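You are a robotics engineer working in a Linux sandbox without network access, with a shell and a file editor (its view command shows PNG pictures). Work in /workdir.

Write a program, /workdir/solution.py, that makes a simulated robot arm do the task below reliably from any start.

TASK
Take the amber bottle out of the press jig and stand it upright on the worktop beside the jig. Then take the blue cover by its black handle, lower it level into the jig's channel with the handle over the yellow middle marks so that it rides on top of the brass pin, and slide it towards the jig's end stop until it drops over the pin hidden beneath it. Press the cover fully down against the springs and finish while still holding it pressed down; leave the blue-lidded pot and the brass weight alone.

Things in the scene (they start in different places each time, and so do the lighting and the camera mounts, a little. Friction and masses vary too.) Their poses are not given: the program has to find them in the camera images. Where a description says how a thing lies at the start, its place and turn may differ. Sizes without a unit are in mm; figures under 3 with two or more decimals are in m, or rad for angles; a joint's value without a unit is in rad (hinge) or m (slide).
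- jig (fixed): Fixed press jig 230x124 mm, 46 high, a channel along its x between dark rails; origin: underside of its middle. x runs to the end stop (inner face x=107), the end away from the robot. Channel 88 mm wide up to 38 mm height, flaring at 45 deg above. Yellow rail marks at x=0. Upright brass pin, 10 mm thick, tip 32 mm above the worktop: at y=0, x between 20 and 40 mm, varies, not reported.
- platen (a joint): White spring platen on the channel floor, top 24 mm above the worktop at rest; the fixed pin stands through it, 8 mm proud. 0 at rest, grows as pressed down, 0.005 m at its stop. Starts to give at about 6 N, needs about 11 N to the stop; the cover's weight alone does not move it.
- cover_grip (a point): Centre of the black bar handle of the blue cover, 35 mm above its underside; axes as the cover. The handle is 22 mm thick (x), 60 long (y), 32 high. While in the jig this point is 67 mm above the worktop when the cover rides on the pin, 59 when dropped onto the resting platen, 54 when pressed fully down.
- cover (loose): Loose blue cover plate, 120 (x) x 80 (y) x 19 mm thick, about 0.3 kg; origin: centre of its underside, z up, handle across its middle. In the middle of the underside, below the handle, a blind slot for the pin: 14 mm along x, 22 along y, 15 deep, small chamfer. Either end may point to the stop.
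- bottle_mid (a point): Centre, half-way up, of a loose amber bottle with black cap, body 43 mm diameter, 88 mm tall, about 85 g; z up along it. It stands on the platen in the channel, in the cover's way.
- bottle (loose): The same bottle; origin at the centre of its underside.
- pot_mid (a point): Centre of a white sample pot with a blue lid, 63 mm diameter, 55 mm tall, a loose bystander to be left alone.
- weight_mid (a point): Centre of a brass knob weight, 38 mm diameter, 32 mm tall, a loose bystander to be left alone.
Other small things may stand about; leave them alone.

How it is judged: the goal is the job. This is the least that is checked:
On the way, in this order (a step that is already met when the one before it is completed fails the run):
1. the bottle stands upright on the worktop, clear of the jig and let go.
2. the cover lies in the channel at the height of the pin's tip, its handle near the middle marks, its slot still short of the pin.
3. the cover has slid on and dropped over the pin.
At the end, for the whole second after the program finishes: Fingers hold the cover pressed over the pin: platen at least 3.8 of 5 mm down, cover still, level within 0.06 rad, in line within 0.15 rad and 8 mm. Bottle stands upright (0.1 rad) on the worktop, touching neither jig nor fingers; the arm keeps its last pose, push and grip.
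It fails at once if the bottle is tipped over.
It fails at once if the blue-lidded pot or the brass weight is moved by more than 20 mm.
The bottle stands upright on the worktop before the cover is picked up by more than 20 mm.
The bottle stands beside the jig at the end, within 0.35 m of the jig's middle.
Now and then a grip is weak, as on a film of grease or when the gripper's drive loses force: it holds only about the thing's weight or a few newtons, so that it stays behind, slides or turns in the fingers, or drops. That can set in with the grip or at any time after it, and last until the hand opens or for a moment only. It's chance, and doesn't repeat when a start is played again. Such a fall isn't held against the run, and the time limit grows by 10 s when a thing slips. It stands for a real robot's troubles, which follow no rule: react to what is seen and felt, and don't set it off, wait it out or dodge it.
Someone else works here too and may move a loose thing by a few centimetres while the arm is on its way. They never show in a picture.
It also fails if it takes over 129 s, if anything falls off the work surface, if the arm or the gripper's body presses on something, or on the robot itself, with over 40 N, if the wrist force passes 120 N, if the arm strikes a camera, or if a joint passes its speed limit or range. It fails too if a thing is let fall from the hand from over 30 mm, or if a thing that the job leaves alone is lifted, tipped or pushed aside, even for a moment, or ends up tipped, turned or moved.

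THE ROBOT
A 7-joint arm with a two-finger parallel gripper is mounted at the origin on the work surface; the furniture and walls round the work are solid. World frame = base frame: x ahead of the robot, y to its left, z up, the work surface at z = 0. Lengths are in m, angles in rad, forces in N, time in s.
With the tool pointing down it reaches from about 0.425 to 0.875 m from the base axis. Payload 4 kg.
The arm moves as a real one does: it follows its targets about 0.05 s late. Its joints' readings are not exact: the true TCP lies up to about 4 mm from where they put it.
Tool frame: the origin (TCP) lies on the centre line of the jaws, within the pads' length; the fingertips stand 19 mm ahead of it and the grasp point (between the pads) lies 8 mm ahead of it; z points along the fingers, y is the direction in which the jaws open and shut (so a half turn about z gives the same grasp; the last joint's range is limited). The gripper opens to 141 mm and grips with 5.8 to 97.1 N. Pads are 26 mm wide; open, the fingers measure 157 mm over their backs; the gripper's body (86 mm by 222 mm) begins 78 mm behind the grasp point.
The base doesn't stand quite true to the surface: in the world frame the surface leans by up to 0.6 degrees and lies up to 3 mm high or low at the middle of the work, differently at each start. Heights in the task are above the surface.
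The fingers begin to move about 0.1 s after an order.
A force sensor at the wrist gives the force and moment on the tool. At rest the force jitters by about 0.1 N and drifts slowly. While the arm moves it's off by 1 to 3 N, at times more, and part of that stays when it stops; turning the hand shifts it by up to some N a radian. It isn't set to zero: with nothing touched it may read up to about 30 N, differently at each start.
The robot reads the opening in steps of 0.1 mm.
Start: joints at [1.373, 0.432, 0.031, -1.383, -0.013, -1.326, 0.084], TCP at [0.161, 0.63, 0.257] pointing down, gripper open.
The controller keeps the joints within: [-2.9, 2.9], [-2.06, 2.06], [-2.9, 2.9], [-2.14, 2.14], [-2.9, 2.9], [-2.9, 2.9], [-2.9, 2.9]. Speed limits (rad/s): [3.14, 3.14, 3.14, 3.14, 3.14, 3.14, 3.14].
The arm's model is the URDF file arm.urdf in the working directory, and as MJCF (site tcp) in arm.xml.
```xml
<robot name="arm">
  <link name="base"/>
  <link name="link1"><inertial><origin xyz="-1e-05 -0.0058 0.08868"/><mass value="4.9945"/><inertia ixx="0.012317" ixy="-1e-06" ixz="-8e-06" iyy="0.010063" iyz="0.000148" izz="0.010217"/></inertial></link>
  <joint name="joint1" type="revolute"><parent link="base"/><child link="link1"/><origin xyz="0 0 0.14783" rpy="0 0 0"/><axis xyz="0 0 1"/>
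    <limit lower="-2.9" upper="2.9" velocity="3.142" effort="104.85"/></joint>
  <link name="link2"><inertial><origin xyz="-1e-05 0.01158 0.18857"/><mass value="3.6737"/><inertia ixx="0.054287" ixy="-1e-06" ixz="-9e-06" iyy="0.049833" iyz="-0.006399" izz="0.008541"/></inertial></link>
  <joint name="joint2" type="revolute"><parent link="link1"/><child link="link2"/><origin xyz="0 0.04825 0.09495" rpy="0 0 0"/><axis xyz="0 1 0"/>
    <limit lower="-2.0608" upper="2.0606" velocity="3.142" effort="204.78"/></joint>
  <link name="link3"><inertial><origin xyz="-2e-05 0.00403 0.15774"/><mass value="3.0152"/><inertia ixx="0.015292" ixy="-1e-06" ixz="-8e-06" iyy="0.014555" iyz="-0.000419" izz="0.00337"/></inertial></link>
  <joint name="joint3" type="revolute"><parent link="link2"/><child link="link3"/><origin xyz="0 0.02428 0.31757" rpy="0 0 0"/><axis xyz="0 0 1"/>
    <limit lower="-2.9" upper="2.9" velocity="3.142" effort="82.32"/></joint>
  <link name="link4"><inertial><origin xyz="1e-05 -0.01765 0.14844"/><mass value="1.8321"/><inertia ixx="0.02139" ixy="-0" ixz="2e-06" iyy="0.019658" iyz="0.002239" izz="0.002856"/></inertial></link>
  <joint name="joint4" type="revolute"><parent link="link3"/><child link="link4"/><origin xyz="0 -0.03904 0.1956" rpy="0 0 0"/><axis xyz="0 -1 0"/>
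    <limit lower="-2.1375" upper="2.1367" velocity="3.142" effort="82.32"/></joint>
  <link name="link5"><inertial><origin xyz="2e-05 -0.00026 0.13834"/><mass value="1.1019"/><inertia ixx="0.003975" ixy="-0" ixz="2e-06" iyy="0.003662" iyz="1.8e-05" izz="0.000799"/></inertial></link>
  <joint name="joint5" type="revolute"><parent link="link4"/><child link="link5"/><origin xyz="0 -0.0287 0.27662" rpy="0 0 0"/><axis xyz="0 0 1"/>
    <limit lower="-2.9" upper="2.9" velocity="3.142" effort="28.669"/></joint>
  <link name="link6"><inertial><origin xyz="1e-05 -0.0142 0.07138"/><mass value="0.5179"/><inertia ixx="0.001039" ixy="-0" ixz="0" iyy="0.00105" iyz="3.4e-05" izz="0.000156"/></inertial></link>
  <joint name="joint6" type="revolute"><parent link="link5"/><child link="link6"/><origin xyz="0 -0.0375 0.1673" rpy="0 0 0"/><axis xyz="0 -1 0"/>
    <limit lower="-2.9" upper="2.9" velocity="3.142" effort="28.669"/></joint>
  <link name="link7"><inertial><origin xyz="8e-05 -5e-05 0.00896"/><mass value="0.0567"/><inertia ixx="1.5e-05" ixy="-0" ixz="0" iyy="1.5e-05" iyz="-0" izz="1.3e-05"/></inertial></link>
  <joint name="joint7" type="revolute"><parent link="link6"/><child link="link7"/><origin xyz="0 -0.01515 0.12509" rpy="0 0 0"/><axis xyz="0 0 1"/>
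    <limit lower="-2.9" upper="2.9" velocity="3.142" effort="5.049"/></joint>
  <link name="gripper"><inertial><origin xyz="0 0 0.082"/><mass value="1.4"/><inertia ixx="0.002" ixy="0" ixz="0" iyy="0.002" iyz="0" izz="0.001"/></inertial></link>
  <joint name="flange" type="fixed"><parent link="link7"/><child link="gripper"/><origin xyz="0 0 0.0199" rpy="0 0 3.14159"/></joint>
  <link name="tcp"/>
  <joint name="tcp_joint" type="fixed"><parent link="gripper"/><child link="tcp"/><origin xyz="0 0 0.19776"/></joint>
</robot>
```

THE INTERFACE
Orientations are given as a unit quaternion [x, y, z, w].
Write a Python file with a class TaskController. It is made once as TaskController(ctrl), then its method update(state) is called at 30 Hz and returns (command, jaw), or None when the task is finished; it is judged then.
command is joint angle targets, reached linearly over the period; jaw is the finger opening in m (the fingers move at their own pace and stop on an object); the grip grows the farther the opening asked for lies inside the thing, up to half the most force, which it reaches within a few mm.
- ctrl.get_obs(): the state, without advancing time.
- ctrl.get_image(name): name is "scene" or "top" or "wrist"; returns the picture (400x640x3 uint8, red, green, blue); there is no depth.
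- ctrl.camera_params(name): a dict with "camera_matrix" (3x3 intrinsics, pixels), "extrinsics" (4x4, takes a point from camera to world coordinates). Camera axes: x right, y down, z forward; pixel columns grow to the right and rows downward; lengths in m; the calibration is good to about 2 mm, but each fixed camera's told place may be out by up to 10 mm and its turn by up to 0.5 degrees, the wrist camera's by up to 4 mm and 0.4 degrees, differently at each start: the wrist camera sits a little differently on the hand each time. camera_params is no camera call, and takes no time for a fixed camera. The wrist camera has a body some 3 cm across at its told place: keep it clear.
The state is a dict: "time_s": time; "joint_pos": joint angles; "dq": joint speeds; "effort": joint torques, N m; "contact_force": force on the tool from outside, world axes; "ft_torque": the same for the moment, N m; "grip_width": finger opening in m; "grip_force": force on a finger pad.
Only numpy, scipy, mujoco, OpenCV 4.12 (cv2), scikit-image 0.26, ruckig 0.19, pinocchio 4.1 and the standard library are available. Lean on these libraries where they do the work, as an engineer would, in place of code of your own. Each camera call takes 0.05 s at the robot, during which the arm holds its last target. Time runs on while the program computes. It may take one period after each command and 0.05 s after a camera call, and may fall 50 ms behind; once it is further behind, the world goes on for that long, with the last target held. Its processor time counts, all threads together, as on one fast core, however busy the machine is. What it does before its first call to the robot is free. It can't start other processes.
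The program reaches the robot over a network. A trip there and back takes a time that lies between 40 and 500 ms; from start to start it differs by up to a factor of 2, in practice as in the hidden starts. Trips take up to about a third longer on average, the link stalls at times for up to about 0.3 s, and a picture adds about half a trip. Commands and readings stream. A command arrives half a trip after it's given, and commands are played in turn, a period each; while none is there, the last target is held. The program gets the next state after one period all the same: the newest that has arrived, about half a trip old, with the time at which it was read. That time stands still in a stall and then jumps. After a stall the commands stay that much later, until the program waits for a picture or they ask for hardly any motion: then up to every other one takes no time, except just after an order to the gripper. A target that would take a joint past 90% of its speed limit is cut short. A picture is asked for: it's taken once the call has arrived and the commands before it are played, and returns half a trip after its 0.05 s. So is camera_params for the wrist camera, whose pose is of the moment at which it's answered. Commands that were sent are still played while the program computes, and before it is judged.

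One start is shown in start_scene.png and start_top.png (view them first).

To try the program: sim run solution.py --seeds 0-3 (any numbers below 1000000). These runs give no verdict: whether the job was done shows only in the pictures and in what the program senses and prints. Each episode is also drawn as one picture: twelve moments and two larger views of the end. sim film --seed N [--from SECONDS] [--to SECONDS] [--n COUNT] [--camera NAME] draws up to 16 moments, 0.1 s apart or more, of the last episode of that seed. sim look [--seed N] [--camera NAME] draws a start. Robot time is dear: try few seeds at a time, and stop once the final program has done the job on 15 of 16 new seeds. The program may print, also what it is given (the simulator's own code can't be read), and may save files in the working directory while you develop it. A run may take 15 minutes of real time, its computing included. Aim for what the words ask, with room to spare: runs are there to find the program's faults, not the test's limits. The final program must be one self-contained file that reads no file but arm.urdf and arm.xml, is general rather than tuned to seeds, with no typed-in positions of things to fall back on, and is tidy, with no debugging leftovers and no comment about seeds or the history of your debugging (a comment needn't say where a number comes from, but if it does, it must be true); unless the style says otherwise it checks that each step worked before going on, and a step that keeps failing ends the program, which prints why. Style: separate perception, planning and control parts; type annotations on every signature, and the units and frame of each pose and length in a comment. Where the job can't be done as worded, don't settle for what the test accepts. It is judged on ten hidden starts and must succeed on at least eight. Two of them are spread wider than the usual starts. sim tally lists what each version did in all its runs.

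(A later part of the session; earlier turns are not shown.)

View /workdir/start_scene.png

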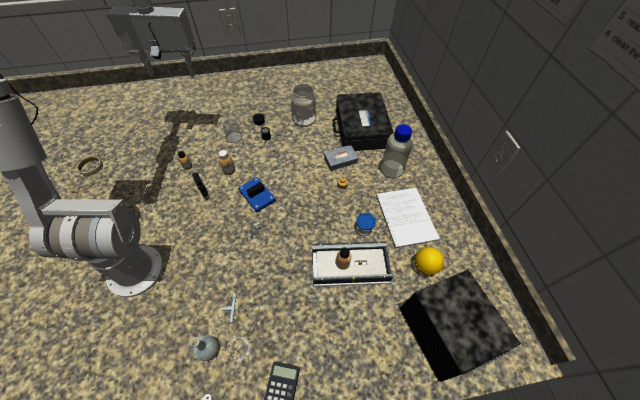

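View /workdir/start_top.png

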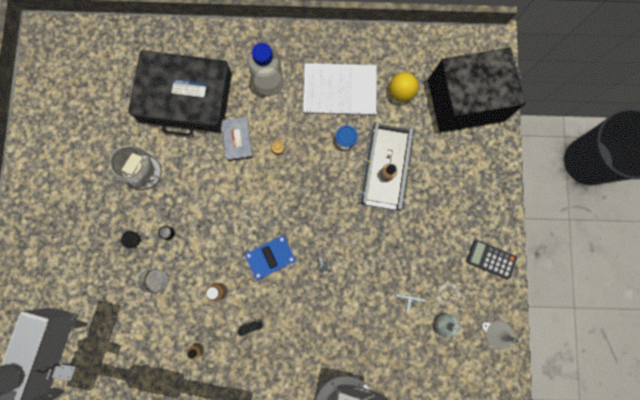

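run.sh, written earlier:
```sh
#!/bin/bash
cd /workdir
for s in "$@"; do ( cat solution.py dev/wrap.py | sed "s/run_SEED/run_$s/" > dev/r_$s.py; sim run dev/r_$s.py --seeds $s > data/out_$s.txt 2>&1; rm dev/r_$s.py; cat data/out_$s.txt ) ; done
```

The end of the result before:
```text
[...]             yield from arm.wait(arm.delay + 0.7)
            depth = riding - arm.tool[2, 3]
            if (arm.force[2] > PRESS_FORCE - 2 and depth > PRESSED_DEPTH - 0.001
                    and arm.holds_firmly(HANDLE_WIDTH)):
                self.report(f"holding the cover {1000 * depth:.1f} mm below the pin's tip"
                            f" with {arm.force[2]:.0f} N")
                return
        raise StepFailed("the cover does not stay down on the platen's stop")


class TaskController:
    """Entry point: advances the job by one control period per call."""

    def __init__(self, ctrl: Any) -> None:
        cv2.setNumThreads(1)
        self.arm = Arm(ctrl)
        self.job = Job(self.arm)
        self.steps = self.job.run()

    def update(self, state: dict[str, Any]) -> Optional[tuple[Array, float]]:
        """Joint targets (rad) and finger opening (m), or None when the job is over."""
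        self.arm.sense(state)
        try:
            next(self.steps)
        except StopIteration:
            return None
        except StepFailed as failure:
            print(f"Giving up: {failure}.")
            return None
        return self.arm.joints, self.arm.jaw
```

```bash
cd /workdir; PYTHONPATH=dev python3 - <<'E'
from ed import *
rep('''    """A step did not work; the message says why."""
''','''    """A step did not work and may be tried again; the message says why."""


class JobFailed(Exception):
    """Trying again will not help; the message says why."""
''')
rep('raise StepFailed(f"{name} failed {TRIES} times")','raise JobFailed(f"{name} failed {TRIES} times")')
rep('''        except StepFailed as failure:
            print(f"Giving''','''        except JobFailed as failure:
            print(f"Giving''')
rep('raise StepFailed("the cover is not to be seen lying handle up")','raise JobFailed("the cover is not to be seen lying handle up")')
rep("arm.feel_down(platen, 0.003, TOUCH_FORCE + 1.5, relief=0.002)","arm.feel_down(platen, 0.005, SEAT_FORCE, relief=0.002)")
rep("PRESS_FORCE = 17.0","SEAT_FORCE = 7.0  # N, to take the slot's chamfer past the pin\nPRESS_FORCE = 17.0")
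rep("self.rise(TRAVEL_HEIGHT - 0.04)","self.rise(CARRY_HEIGHT + 0.035)  # a tilted cover hangs lower")
rep('''make sure that it stays there."""''','''make sure that it stays there.

        riding is the TCP's world height, m, with the cover on the pin's tip.
        """''')
E
(INJ=c0.075 dev/run.sh 12 >/dev/null &  INJ=c0.10 dev/run.sh 31 >/dev/null & wait); cat data/out_{12,31}.txt | grep -v "measure_\|^1 run"; awk 'length>100' solution.py
```

```text
seed 12: ran (52.88 s, 0.38 s of it while the program computed)
  peaks (forces smoothed over 0.04 s; joint_speed as a share of its limit): {'wrist_N': 11.26, 'joint_speed': 0.6}
  printed:
           25.4 feel True dz 0.5 [-0.   0.1  3. ] delay 0.56
     28.2 s: the bottle stands beside the jig
           38.4 feel True dz -0.5 [-0.6  0.3  3.6] delay 0.57
    INJECT c0.075 44.0583
     45.1 s: fitting the cover failed: the cover slipped on the way
     51.3 s: fitting the cover failed: the arm cannot reach [0.904 0.171 0.189]
     51.3 s: fitting the cover failed: the arm cannot reach [0.904 0.171 0.189]
     51.3 s: fitting the cover failed: the arm cannot reach [0.904 0.171 0.189]
     51.3 s: fitting the cover failed: the arm cannot reach [0.904 0.171 0.189]
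    Giving up: fitting the cover failed 5 times.
seed 12 drawn, picture: /workdir/pics/film_21_12.png
seed 31: ran (81.29 s, 0.51 s of it while the program computed)
  peaks (forces smoothed over 0.04 s; joint_speed as a share of its limit): {'wrist_N': 19.85, 'joint_speed': 0.61}; upsets: ['cover was moved 18 mm at 3.6 s']
  printed:
           26.9 feel True dz 0.4 [-0.5  0.2  3.2] delay 0.61
     29.7 s: the bottle stands beside the jig
           41.1 feel True dz 1.8 [-0.5  0.1  3.3] delay 0.61
    INJECT c0.10 45.6417
     46.7 s: fitting the cover failed: the cover slipped on the way
           60.1 feel True dz -0.7 [-0.2 -0.1  3.5] delay 0.62
           69.9 feel True dz -0.6 [-0.6  0.2  4.1] delay 0.62
     70.5 s: the cover rides on the pin
           76.4 feel True dz -2.3 [-0.8 -0.2  7.1] delay 0.62
     76.4 s: the cover has dropped over the pin
           78.3 feel True dz 0.3 [-1.4  0.9 17.2] delay 0.62
     79.6 s: holding the cover 12.8 mm below the pin's tip with 23 N
seed 31 drawn, picture: /workdir/pics/film_22_31.png
```

```bash
cd /workdir; python3 -c "
import pickle,cv2,numpy as np
d=pickle.load(open('data/run_12.pkl','rb'));I=[p[1][...,::-1] for p in d['pics'][-6:]];print([(p[0],p[2]['time_s']) for p in d['pics'][-6:]])
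cv2.imwrite('m.png',np.vstack([np.hstack(I[i:i+2]) for i in (0,2,4)]))"
```

View /workdir/m.png

```text
[('wrist', 35.1583), ('wrist', 46.9083), ('wrist', 47.65), ('wrist', 50.1833), ('scene', 50.7333), ('top', 51.3)]
```

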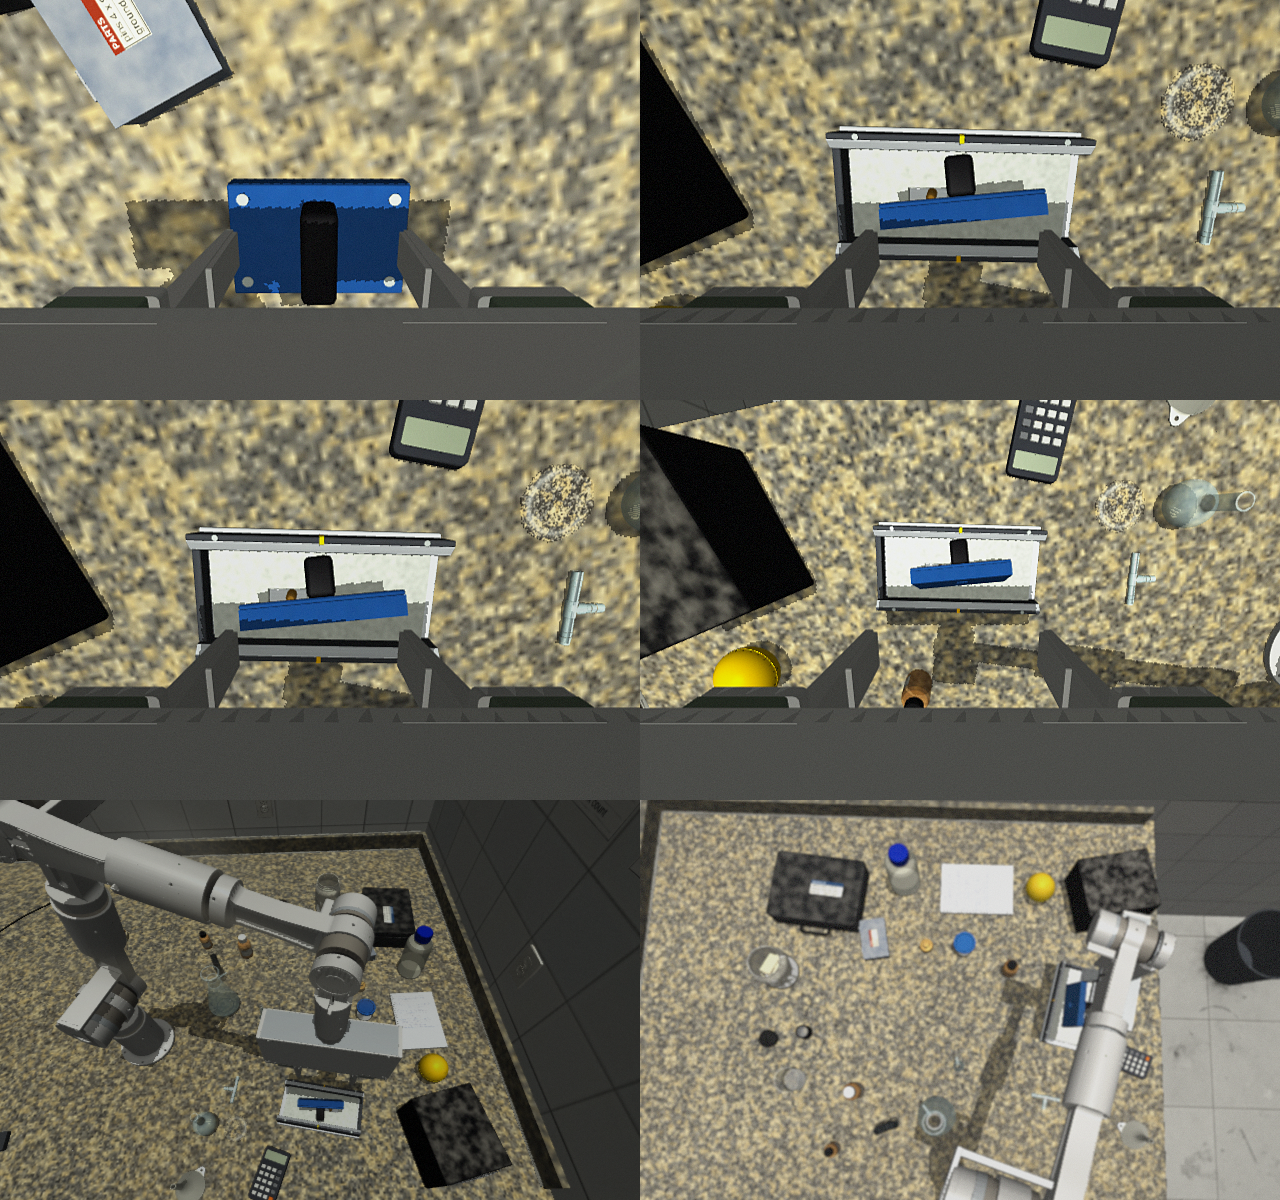

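```bash
cd /workdir; PYTHONPATH=dev python3 - <<'E'
from ed import *
rep("        if error < best:","        if error < best and np.hypot(*centre) < REACH[1]:")
rep("REACH = (0.455, 0.80)  # m from the base axis, comfortable at worktop height\n","")
rep("BLUE = 0.11 ","REACH = (0.455, 0.80)  # m from the base axis, comfortable at worktop height\nBLUE = 0.11 ")
E
cat >> dev/wrap.py <<'E'
if _INJ.startswith('l'):
    _cc=Job.carry_cover
    def _c(s):
        Job.carry_cover=_cc;a=s.arm
        yield from s.rise(LOW_CARRY_HEIGHT)
        yield from a.move(hand_over(s.jig.pose@frame(0,float(_INJ[1:]),0),LOW_CARRY_HEIGHT-.008,a.hand[3]))
        yield from a.set_jaw(.06)
        s.cover=frame(*a.hand[:2],s.worktop,a.hand[3]+np.pi/2)
        raise StepFailed('INJECTED')
    Job.carry_cover=_c
E
INJ=l0.072 dev/run.sh 29 | grep -v "measure_[jpb]\|^1 run"
```

```text
seed 29: ran (102.42 s, 0.66 s of it while the program computed)
  peaks (forces smoothed over 0.04 s; joint_speed as a share of its limit): {'wrist_N': 24.48, 'joint_speed': 0.62}
  printed:
           26.8 feel True dz 4.4 [0.1 0.3 3.4] delay 0.62
     29.6 s: the bottle stands beside the jig
           34.2 measure_cover find_cover sup 0.97 z 1.0 tool [  6.5  -3.7 150.9] tilt [0. 0.]
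           36.2 measure_cover find_cover sup 0.96 z 1.1 tool [-0.1  0.1 89.4] tilt [0. 0.]
           38.2 measure_cover find_cover_in_hand sup 0.77 z 1.3 tool [ 0.2  0.1 46.7] tilt [-0.003 -0.006]
           41.5 feel True dz 0.0 [-0.3  0.4  3.1] delay 0.62
     47.4 s: fitting the cover failed: INJECTED
           49.3 measure_cover find_cover sup 0.71 z 12.8 tool [ -3.1  -1.2 139.3] tilt [0. 0.]
           49.3 measure_cover find_cover sup 0.95 z 36.5 tool [ -2.4  -0.3 115.6] tilt [-0.008  0.778]
           49.3 measure_cover find_cover sup 0.95 z 36.5 tool [ -2.4  -0.3 115.6] tilt [-0.007  0.778]
           49.3 measure_cover find_cover sup 0.68 z 13.9 tool [ -2.5   0.8 138.2] tilt [-0.011 -0.052]
           49.3 measure_cover find_cover sup 0.95 z 36.5 tool [ -2.4  -0.3 115.7] tilt [-0.007  0.778]
           49.3 measure_cover find_cover sup 0.67 z 14.2 tool [ -2.5   0.5 138. ] tilt [-0.004 -0.052]
     49.3 s: the cover leans on the jig, laying it flat
           56.8 feel False dz -1.1 [ 0.2  0.2 -0.1] delay 0.62
           65.5 feel True dz 19.2 [-0.2  0.4  4.2] delay 0.62
           68.3 measure_cover find_cover sup 0.97 z 0.5 tool [-42.1   0.3 151.5] tilt [0. 0.]
           70.6 measure_cover find_cover sup 0.98 z 0.8 tool [ -0.8  -1.5 151.5] tilt [0. 0.]
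           72.6 measure_cover find_cover sup 0.96 z 1.2 tool [-0.2  0.  89.2] tilt [0. 0.]
           74.6 measure_cover find_cover_in_hand sup 0.77 z 1.3 tool [-0.1  0.1 46.5] tilt [-0.002 -0.003]
           77.9 feel True dz 0.1 [-0.4  0.2  3.6] delay 0.62
           86.1 measure_cover find_cover_in_hand sup 0.96 z 114.3 tool [-0.1  0.  37.7] tilt [-0.004 -0.   ]
           91.8 feel True dz -1.2 [-0.4  0.4  4. ] delay 0.62
     92.4 s: the cover rides on the pin
           97.5 feel True dz -2.3 [-1.1 -0.1  7.1] delay 0.62
     97.5 s: the cover has dropped over the pin
           99.4 feel True dz 0.1 [-1.5  1.5 17.4] delay 0.62
    100.7 s: holding the cover 13.0 mm below the pin's tip with 21 N
seed 29 drawn, picture: /workdir/pics/film_23_29.png
```

```bash
cd /workdir; python3 - <<'E'
import ast,re
s=open('solution.py').read();t=ast.parse(s)
for n in ast.walk(t):
    if isinstance(n,ast.FunctionDef):
        if n.returns is None or any(a.annotation is None and a.arg!='self' for a in n.args.args):print('untyped',n.name)
names=[n.name for n in ast.walk(t) if isinstance(n,(ast.FunctionDef,ast.ClassDef))]+re.findall(r'^([A-Za-z_]+) =',s,re.M)
print('unused',[n for n in names if len(re.findall(r'\b'+n+r'\b',s))<2])
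E
md5sum solution.py; (sim run solution.py --seeds 1000-1003 > data/f0.txt & sim run solution.py --seeds 1004-1007 > data/f1.txt & wait); cat data/f0.txt data/f1.txt
```

```text
unused ['TaskController', 'update']
9b7d4bb31cedacc377a868cab569df4e  solution.py
seed 1000: ran (47.24 s, 0.26 s of it while the program computed)
  peaks (forces smoothed over 0.04 s; joint_speed as a share of its limit): {'wrist_N': 21.76, 'joint_speed': 0.6}; upsets: ['cover was moved 30 mm at 2.6 s']
  printed:
     22.9 s: the bottle stands beside the jig
     39.5 s: the cover rides on the pin
     43.6 s: the cover has dropped over the pin
     45.7 s: holding the cover 12.9 mm below the pin's tip with 25 N
seed 1001: ran (59.44 s, 0.42 s of it while the program computed)
  peaks (forces smoothed over 0.04 s; joint_speed as a share of its limit): {'wrist_N': 26.52, 'joint_speed': 0.6}; upsets: ['cover was moved 31 mm at 28.7 s']
  printed:
     27.2 s: the bottle stands beside the jig
     50.4 s: the cover rides on the pin
     55.2 s: the cover has dropped over the pin
     57.9 s: holding the cover 13.1 mm below the pin's tip with 28 N
seed 1002: ran (56.53 s, 0.38 s of it while the program computed)
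  peaks (forces smoothed over 0.04 s; joint_speed as a share of its limit): {'wrist_N': 22.08, 'joint_speed': 0.6}
  printed:
     16.8 s: the grip was weak, gripping again
     27.1 s: the bottle stands beside the jig
     48.5 s: the cover rides on the pin
     52.7 s: the cover has dropped over the pin
     55.0 s: holding the cover 13.1 mm below the pin's tip with 24 N
seed 1003: ran (59.27 s, 0.45 s of it while the program computed)
  peaks (forces smoothed over 0.04 s; joint_speed as a share of its limit): {'wrist_N': 20.79, 'joint_speed': 0.62}; upsets: ['cover was moved 34 mm at 2.9 s']
  printed:
     26.6 s: the bottle stands beside the jig
     49.9 s: the cover rides on the pin
     55.3 s: the cover has dropped over the pin
     57.7 s: holding the cover 13.0 mm below the pin's tip with 24 N
seed 1000 drawn, picture: /workdir/pics/film_27_1000.png
seed 1001 drawn, picture: /workdir/pics/film_27_1001.png
seed 1002 drawn, picture: /workdir/pics/film_27_1002.png
seed 1003 drawn, picture: /workdir/pics/film_27_1003.png
4 run
seed 1004: ran (55.74 s, 0.29 s of it while the program computed)
  peaks (forces smoothed over 0.04 s; joint_speed as a share of its limit): {'wrist_N': 25.07, 'joint_speed': 0.6}; upsets: ['cover was moved 32 mm at 2.7 s']
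  printed:
     24.9 s: the bottle stands beside the jig
     47.3 s: the cover rides on the pin
     51.9 s: the cover has dropped over the pin
     54.2 s: holding the cover 12.9 mm below the pin's tip with 27 N
seed 1005: ran (61.52 s, 0.34 s of it while the program computed)
  peaks (forces smoothed over 0.04 s; joint_speed as a share of its limit): {'wrist_N': 22.33, 'joint_speed': 0.6}
  printed:
     29.4 s: the bottle stands beside the jig
     51.2 s: the cover rides on the pin
     56.9 s: the cover has dropped over the pin
     59.9 s: holding the cover 13.0 mm below the pin's tip with 25 N
seed 1006: ran (57.01 s, 0.28 s of it while the program computed)
  peaks (forces smoothed over 0.04 s; joint_speed as a share of its limit): {'wrist_N': 25.13, 'joint_speed': 0.6}; upsets: ['cover was moved 27 mm at 27.5 s']
  printed:
     26.1 s: the bottle stands beside the jig
     48.4 s: the cover rides on the pin
     53.3 s: the cover has dropped over the pin
     55.5 s: holding the cover 12.8 mm below the pin's tip with 28 N
seed 1007: ran (57.05 s, 0.41 s of it while the program computed)
  peaks (forces smoothed over 0.04 s; joint_speed as a share of its limit): {'wrist_N': 20.52, 'joint_speed': 0.6}; upsets: ['cover was moved 19 mm at 2.4 s']
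  printed:
     25.6 s: the bottle stands beside the jig
     48.9 s: the cover rides on the pin
     53.3 s: the cover has dropped over the pin
     55.5 s: holding the cover 13.0 mm below the pin's tip with 23 N
seed 1004 drawn, picture: /workdir/pics/film_31_1004.png
seed 1005 drawn, picture: /workdir/pics/film_31_1005.png
seed 1006 drawn, picture: /workdir/pics/film_31_1006.png
seed 1007 drawn, picture: /workdir/pics/film_31_1007.png
4 run
```

```bash
cd /workdir; (sim run solution.py --seeds 1008-1011 > data/f2.txt & sim run solution.py --seeds 1012-1015 > data/f3.txt & wait); cat data/f2.txt data/f3.txt | grep -v drawn; sim tally | tail -8; python3 -c "
import cv2,glob,numpy as np
I=[cv2.putText(cv2.resize(cv2.imread(glob.glob(f'pics/film_*_{s}.png')[0])[675:],None,fx=.55,fy=.55,interpolation=cv2.INTER_AREA),str(s),(5,235),0,.8,(0,255,255),2) for s in range(1000,1016)];I+=[I[0]*0]*2
cv2.imwrite('m.png',np.vstack([np.hstack(I[i:i+3]) for i in range(0,18,3)]))"
```

View /workdir/m.png

```text
seed 1008: ran (67.45 s, 0.39 s of it while the program computed)
  peaks (forces smoothed over 0.04 s; joint_speed as a share of its limit): {'wrist_N': 21.03, 'joint_speed': 0.6}; upsets: ['cover was moved 19 mm at 2.9 s']
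  printed:
     21.6 s: clearing the bottle failed: the bottle slipped in the fingers
     29.0 s: the grip was weak, gripping again
     38.3 s: the bottle stands beside the jig
     48.6 s: the grip was weak, gripping again
     58.1 s: the cover rides on the pin
     63.6 s: the cover has dropped over the pin
     65.9 s: holding the cover 13.1 mm below the pin's tip with 23 N
seed 1009: ran (64.95 s, 0.42 s of it while the program computed)
  peaks (forces smoothed over 0.04 s; joint_speed as a share of its limit): {'wrist_N': 18.94, 'joint_speed': 0.6}; upsets: ['cover was moved 32 mm at 3.4 s']
  printed:
     28.5 s: the bottle stands beside the jig
     54.1 s: the cover rides on the pin
     60.1 s: the cover has dropped over the pin
     63.3 s: holding the cover 13.1 mm below the pin's tip with 23 N
seed 1010: ran (57.56 s, 0.36 s of it while the program computed)
  peaks (forces smoothed over 0.04 s; joint_speed as a share of its limit): {'wrist_N': 25.58, 'joint_speed': 0.6}
  printed:
     26.2 s: the bottle stands beside the jig
     47.4 s: the cover rides on the pin
     53.1 s: the cover has dropped over the pin
     55.8 s: holding the cover 13.0 mm below the pin's tip with 24 N
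seed 1011: ran (55.71 s, 0.38 s of it while the program computed)
  peaks (forces smoothed over 0.04 s; joint_speed as a share of its limit): {'wrist_N': 21.16, 'joint_speed': 0.6}; upsets: ['cover was moved 32 mm at 2.7 s']
  printed:
     25.4 s: the bottle stands beside the jig
     48.1 s: the cover rides on the pin
     51.9 s: the cover has dropped over the pin
     54.2 s: holding the cover 13.1 mm below the pin's tip with 25 N
4 run
seed 1012: ran (49.77 s, 0.47 s of it while the program computed)
  peaks (forces smoothed over 0.04 s; joint_speed as a share of its limit): {'wrist_N': 20.61, 'joint_speed': 0.6}
  printed:
     24.8 s: the bottle stands beside the jig
     41.6 s: the cover rides on the pin
     46.0 s: the cover has dropped over the pin
     48.2 s: holding the cover 13.0 mm below the pin's tip with 23 N
seed 1013: ran (58.83 s, 0.38 s of it while the program computed)
  peaks (forces smoothed over 0.04 s; joint_speed as a share of its limit): {'wrist_N': 21.78, 'joint_speed': 0.6}; upsets: ['cover was moved 30 mm at 30.4 s']
  printed:
     25.4 s: the bottle was not felt to land
     28.5 s: the bottle stands beside the jig
     50.1 s: the cover rides on the pin
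     54.9 s: the cover has dropped over the pin
     57.3 s: holding the cover 13.2 mm below the pin's tip with 24 N
seed 1014: ran (53.09 s, 0.35 s of it while the program computed)
  peaks (forces smoothed over 0.04 s; joint_speed as a share of its limit): {'wrist_N': 19.57, 'joint_speed': 0.6}
  printed:
     26.7 s: the bottle stands beside the jig
     44.5 s: the cover rides on the pin
     49.1 s: the cover has dropped over the pin
     51.5 s: holding the cover 13.0 mm below the pin's tip with 22 N
seed 1015: ran (50.99 s, 0.27 s of it while the program computed)
  peaks (forces smoothed over 0.04 s; joint_speed as a share of its limit): {'wrist_N': 22.06, 'joint_speed': 0.6}; upsets: ['cover was moved 29 mm at 2.6 s']
  printed:
     24.3 s: the bottle stands beside the jig
     43.6 s: the cover rides on the pin
     47.3 s: the cover has dropped over the pin
     49.5 s: holding the cover 12.9 mm below the pin's tip with 26 N
4 run
version 16, dev/r_27.py: 1 runs, on seeds 27; peak wrist force 28 N, highest fall 9 mm, largest shift of a thing to be left alone 0 mm
version 17, dev/r_20.py: 1 runs, on seeds 20; peak wrist force 22 N, highest fall 0 mm, largest shift of a thing to be left alone 0 mm
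version 18, dev/r_16.py: 1 runs, on seeds 16; peak wrist force 22 N, highest fall 0 mm, largest shift of a thing to be left alone 0 mm
version 19, dev/r_12.py: 1 runs, on seeds 12; peak wrist force 10 N, highest fall 33 mm, largest shift of a thing to be left alone 0 mm
version 20, dev/r_12.py: 1 runs, on seeds 12; peak wrist force 11 N, highest fall 45 mm, largest shift of a thing to be left alone 0 mm
version 21, dev/r_31.py: 1 runs, on seeds 31; peak wrist force 20 N, highest fall 10 mm, largest shift of a thing to be left alone 0 mm
version 22, dev/r_29.py: 1 runs, on seeds 29; peak wrist force 24 N, highest fall 8 mm, largest shift of a thing to be left alone 0 mm
version 23, solution.py as it stands: 16 runs, on seeds 1000-1015; peak wrist force 26 N, highest fall 0 mm, largest shift of a thing to be left alone 0 mm
```

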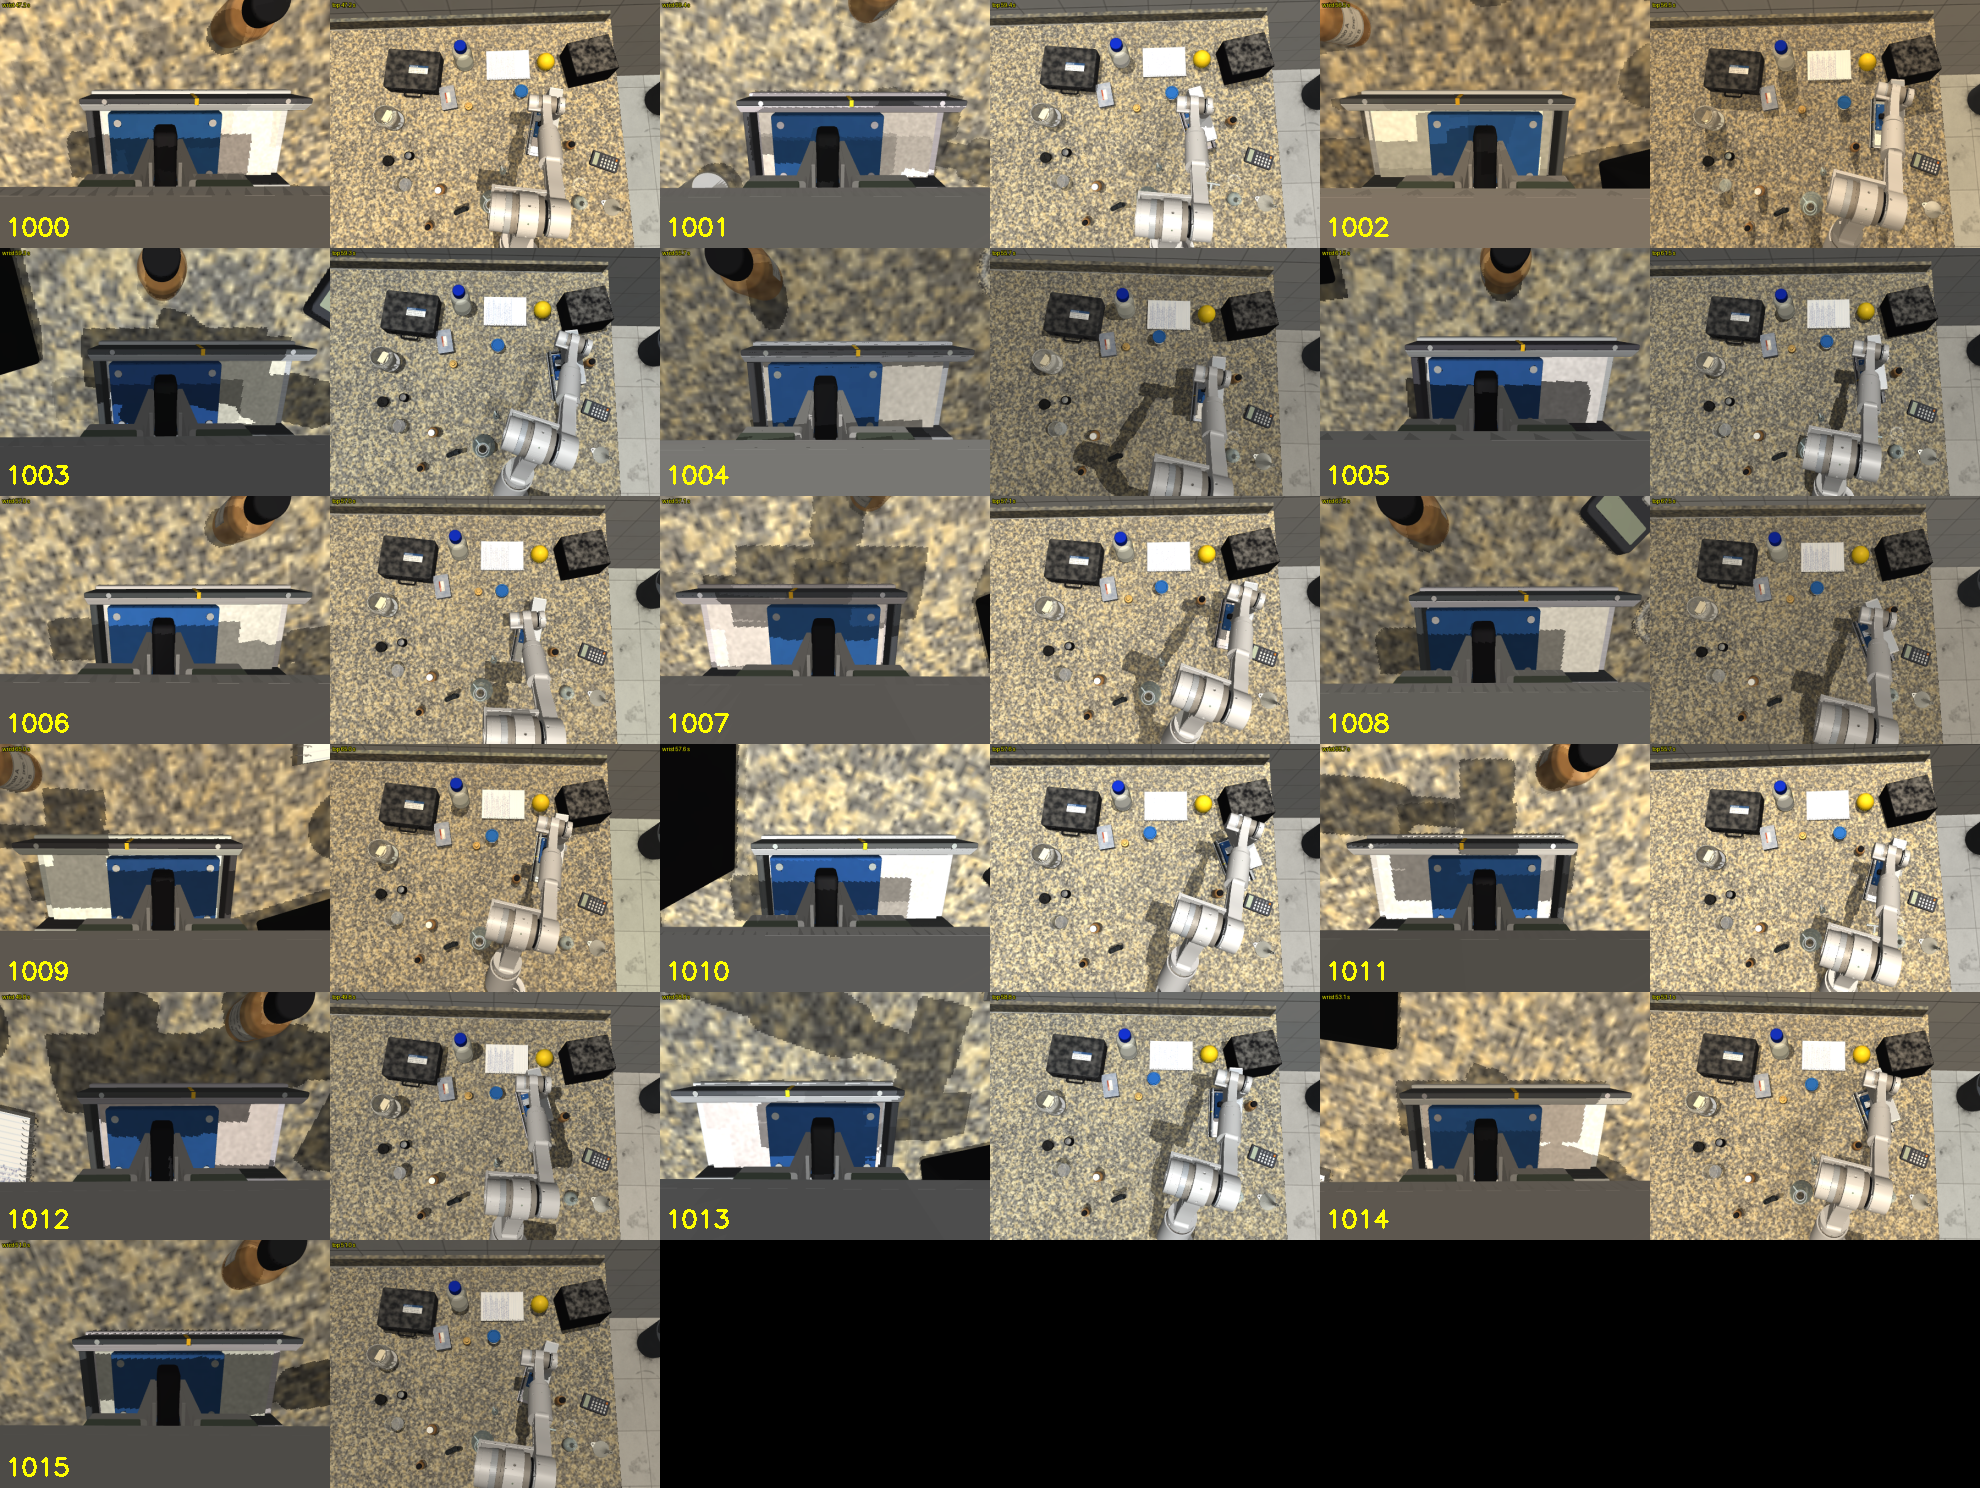

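```bash
cd /workdir; f=$(sim film --seed 1013 --from 18 --to 33 --n 16 --camera wrist | grep -o '/workdir[^ ]*png'); cp $f m.png; sim tally | cut -c1-170; md5sum solution.py; cp pics/film_*_1013.png m2.png 2>/dev/null || ls pics/*1013*
```

View /workdir/m.png

```text
versions 1-11: 12 runs
version 12, dev/r_25.py: 1 runs, on seeds 25; peak wrist force 22 N, highest fall 61 mm, largest shift of a thing to be left alone 0 mm
version 13, dev/r_12.py: 1 runs, on seeds 12; peak wrist force 26 N, highest fall 38 mm, largest shift of a thing to be left alone 0 mm
version 14, dev/r_25.py: 1 runs, on seeds 25; peak wrist force 22 N, highest fall 19 mm, largest shift of a thing to be left alone 0 mm
version 15, dev/r_12.py: 1 runs, on seeds 12; peak wrist force 26 N, highest fall 33 mm, largest shift of a thing to be left alone 0 mm
version 16, dev/r_27.py: 1 runs, on seeds 27; peak wrist force 28 N, highest fall 9 mm, largest shift of a thing to be left alone 0 mm
version 17, dev/r_20.py: 1 runs, on seeds 20; peak wrist force 22 N, highest fall 0 mm, largest shift of a thing to be left alone 0 mm
version 18, dev/r_16.py: 1 runs, on seeds 16; peak wrist force 22 N, highest fall 0 mm, largest shift of a thing to be left alone 0 mm
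version 19, dev/r_12.py: 1 runs, on seeds 12; peak wrist force 10 N, highest fall 33 mm, largest shift of a thing to be left alone 0 mm
version 20, dev/r_12.py: 1 runs, on seeds 12; peak wrist force 11 N, highest fall 45 mm, largest shift of a thing to be left alone 0 mm
version 21, dev/r_31.py: 1 runs, on seeds 31; peak wrist force 20 N, highest fall 10 mm, largest shift of a thing to be left alone 0 mm
version 22, dev/r_29.py: 1 runs, on seeds 29; peak wrist force 24 N, highest fall 8 mm, largest shift of a thing to be left alone 0 mm
version 23, solution.py as it stands: 16 runs, on seeds 1000-1015; peak wrist force 26 N, highest fall 0 mm, largest shift of a thing to be left alone 0 mm
9b7d4bb31cedacc377a868cab569df4e  solution.py
```

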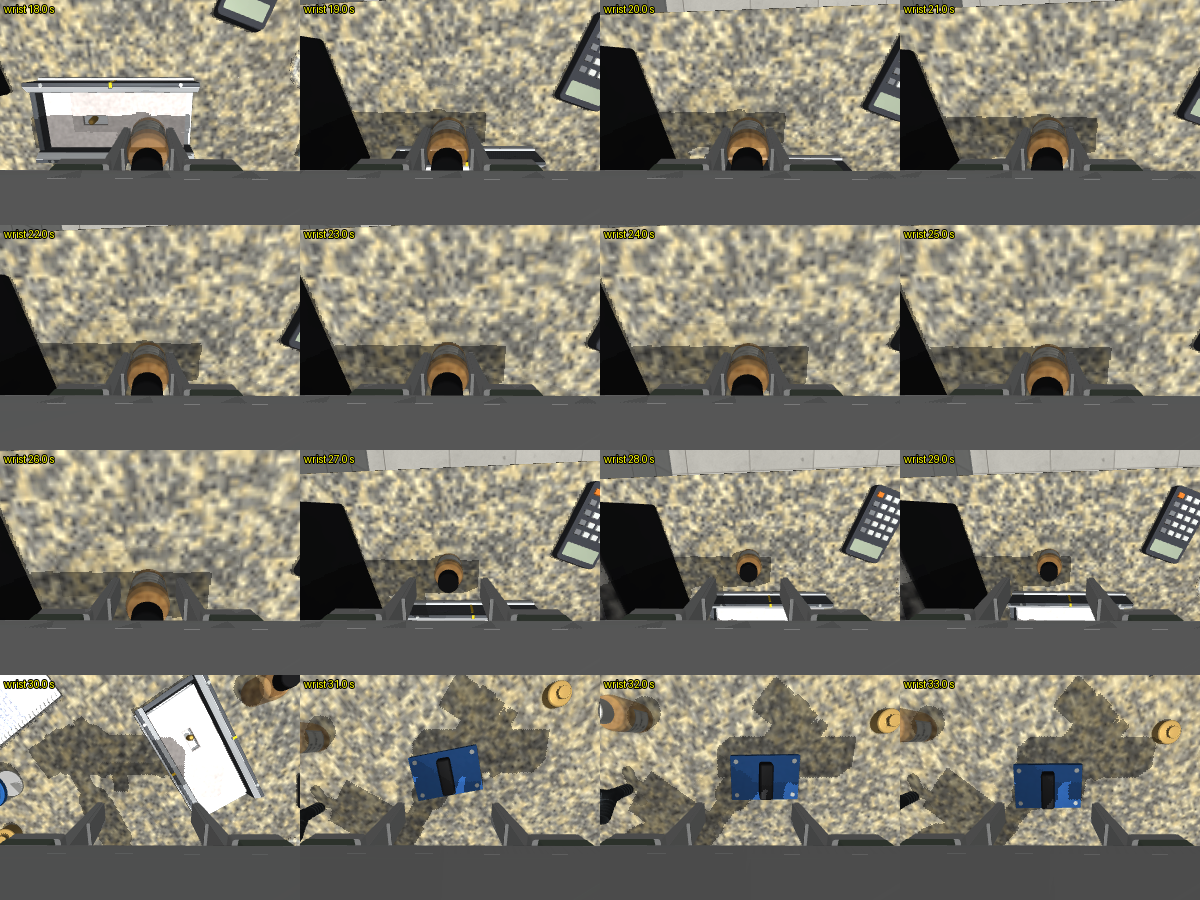

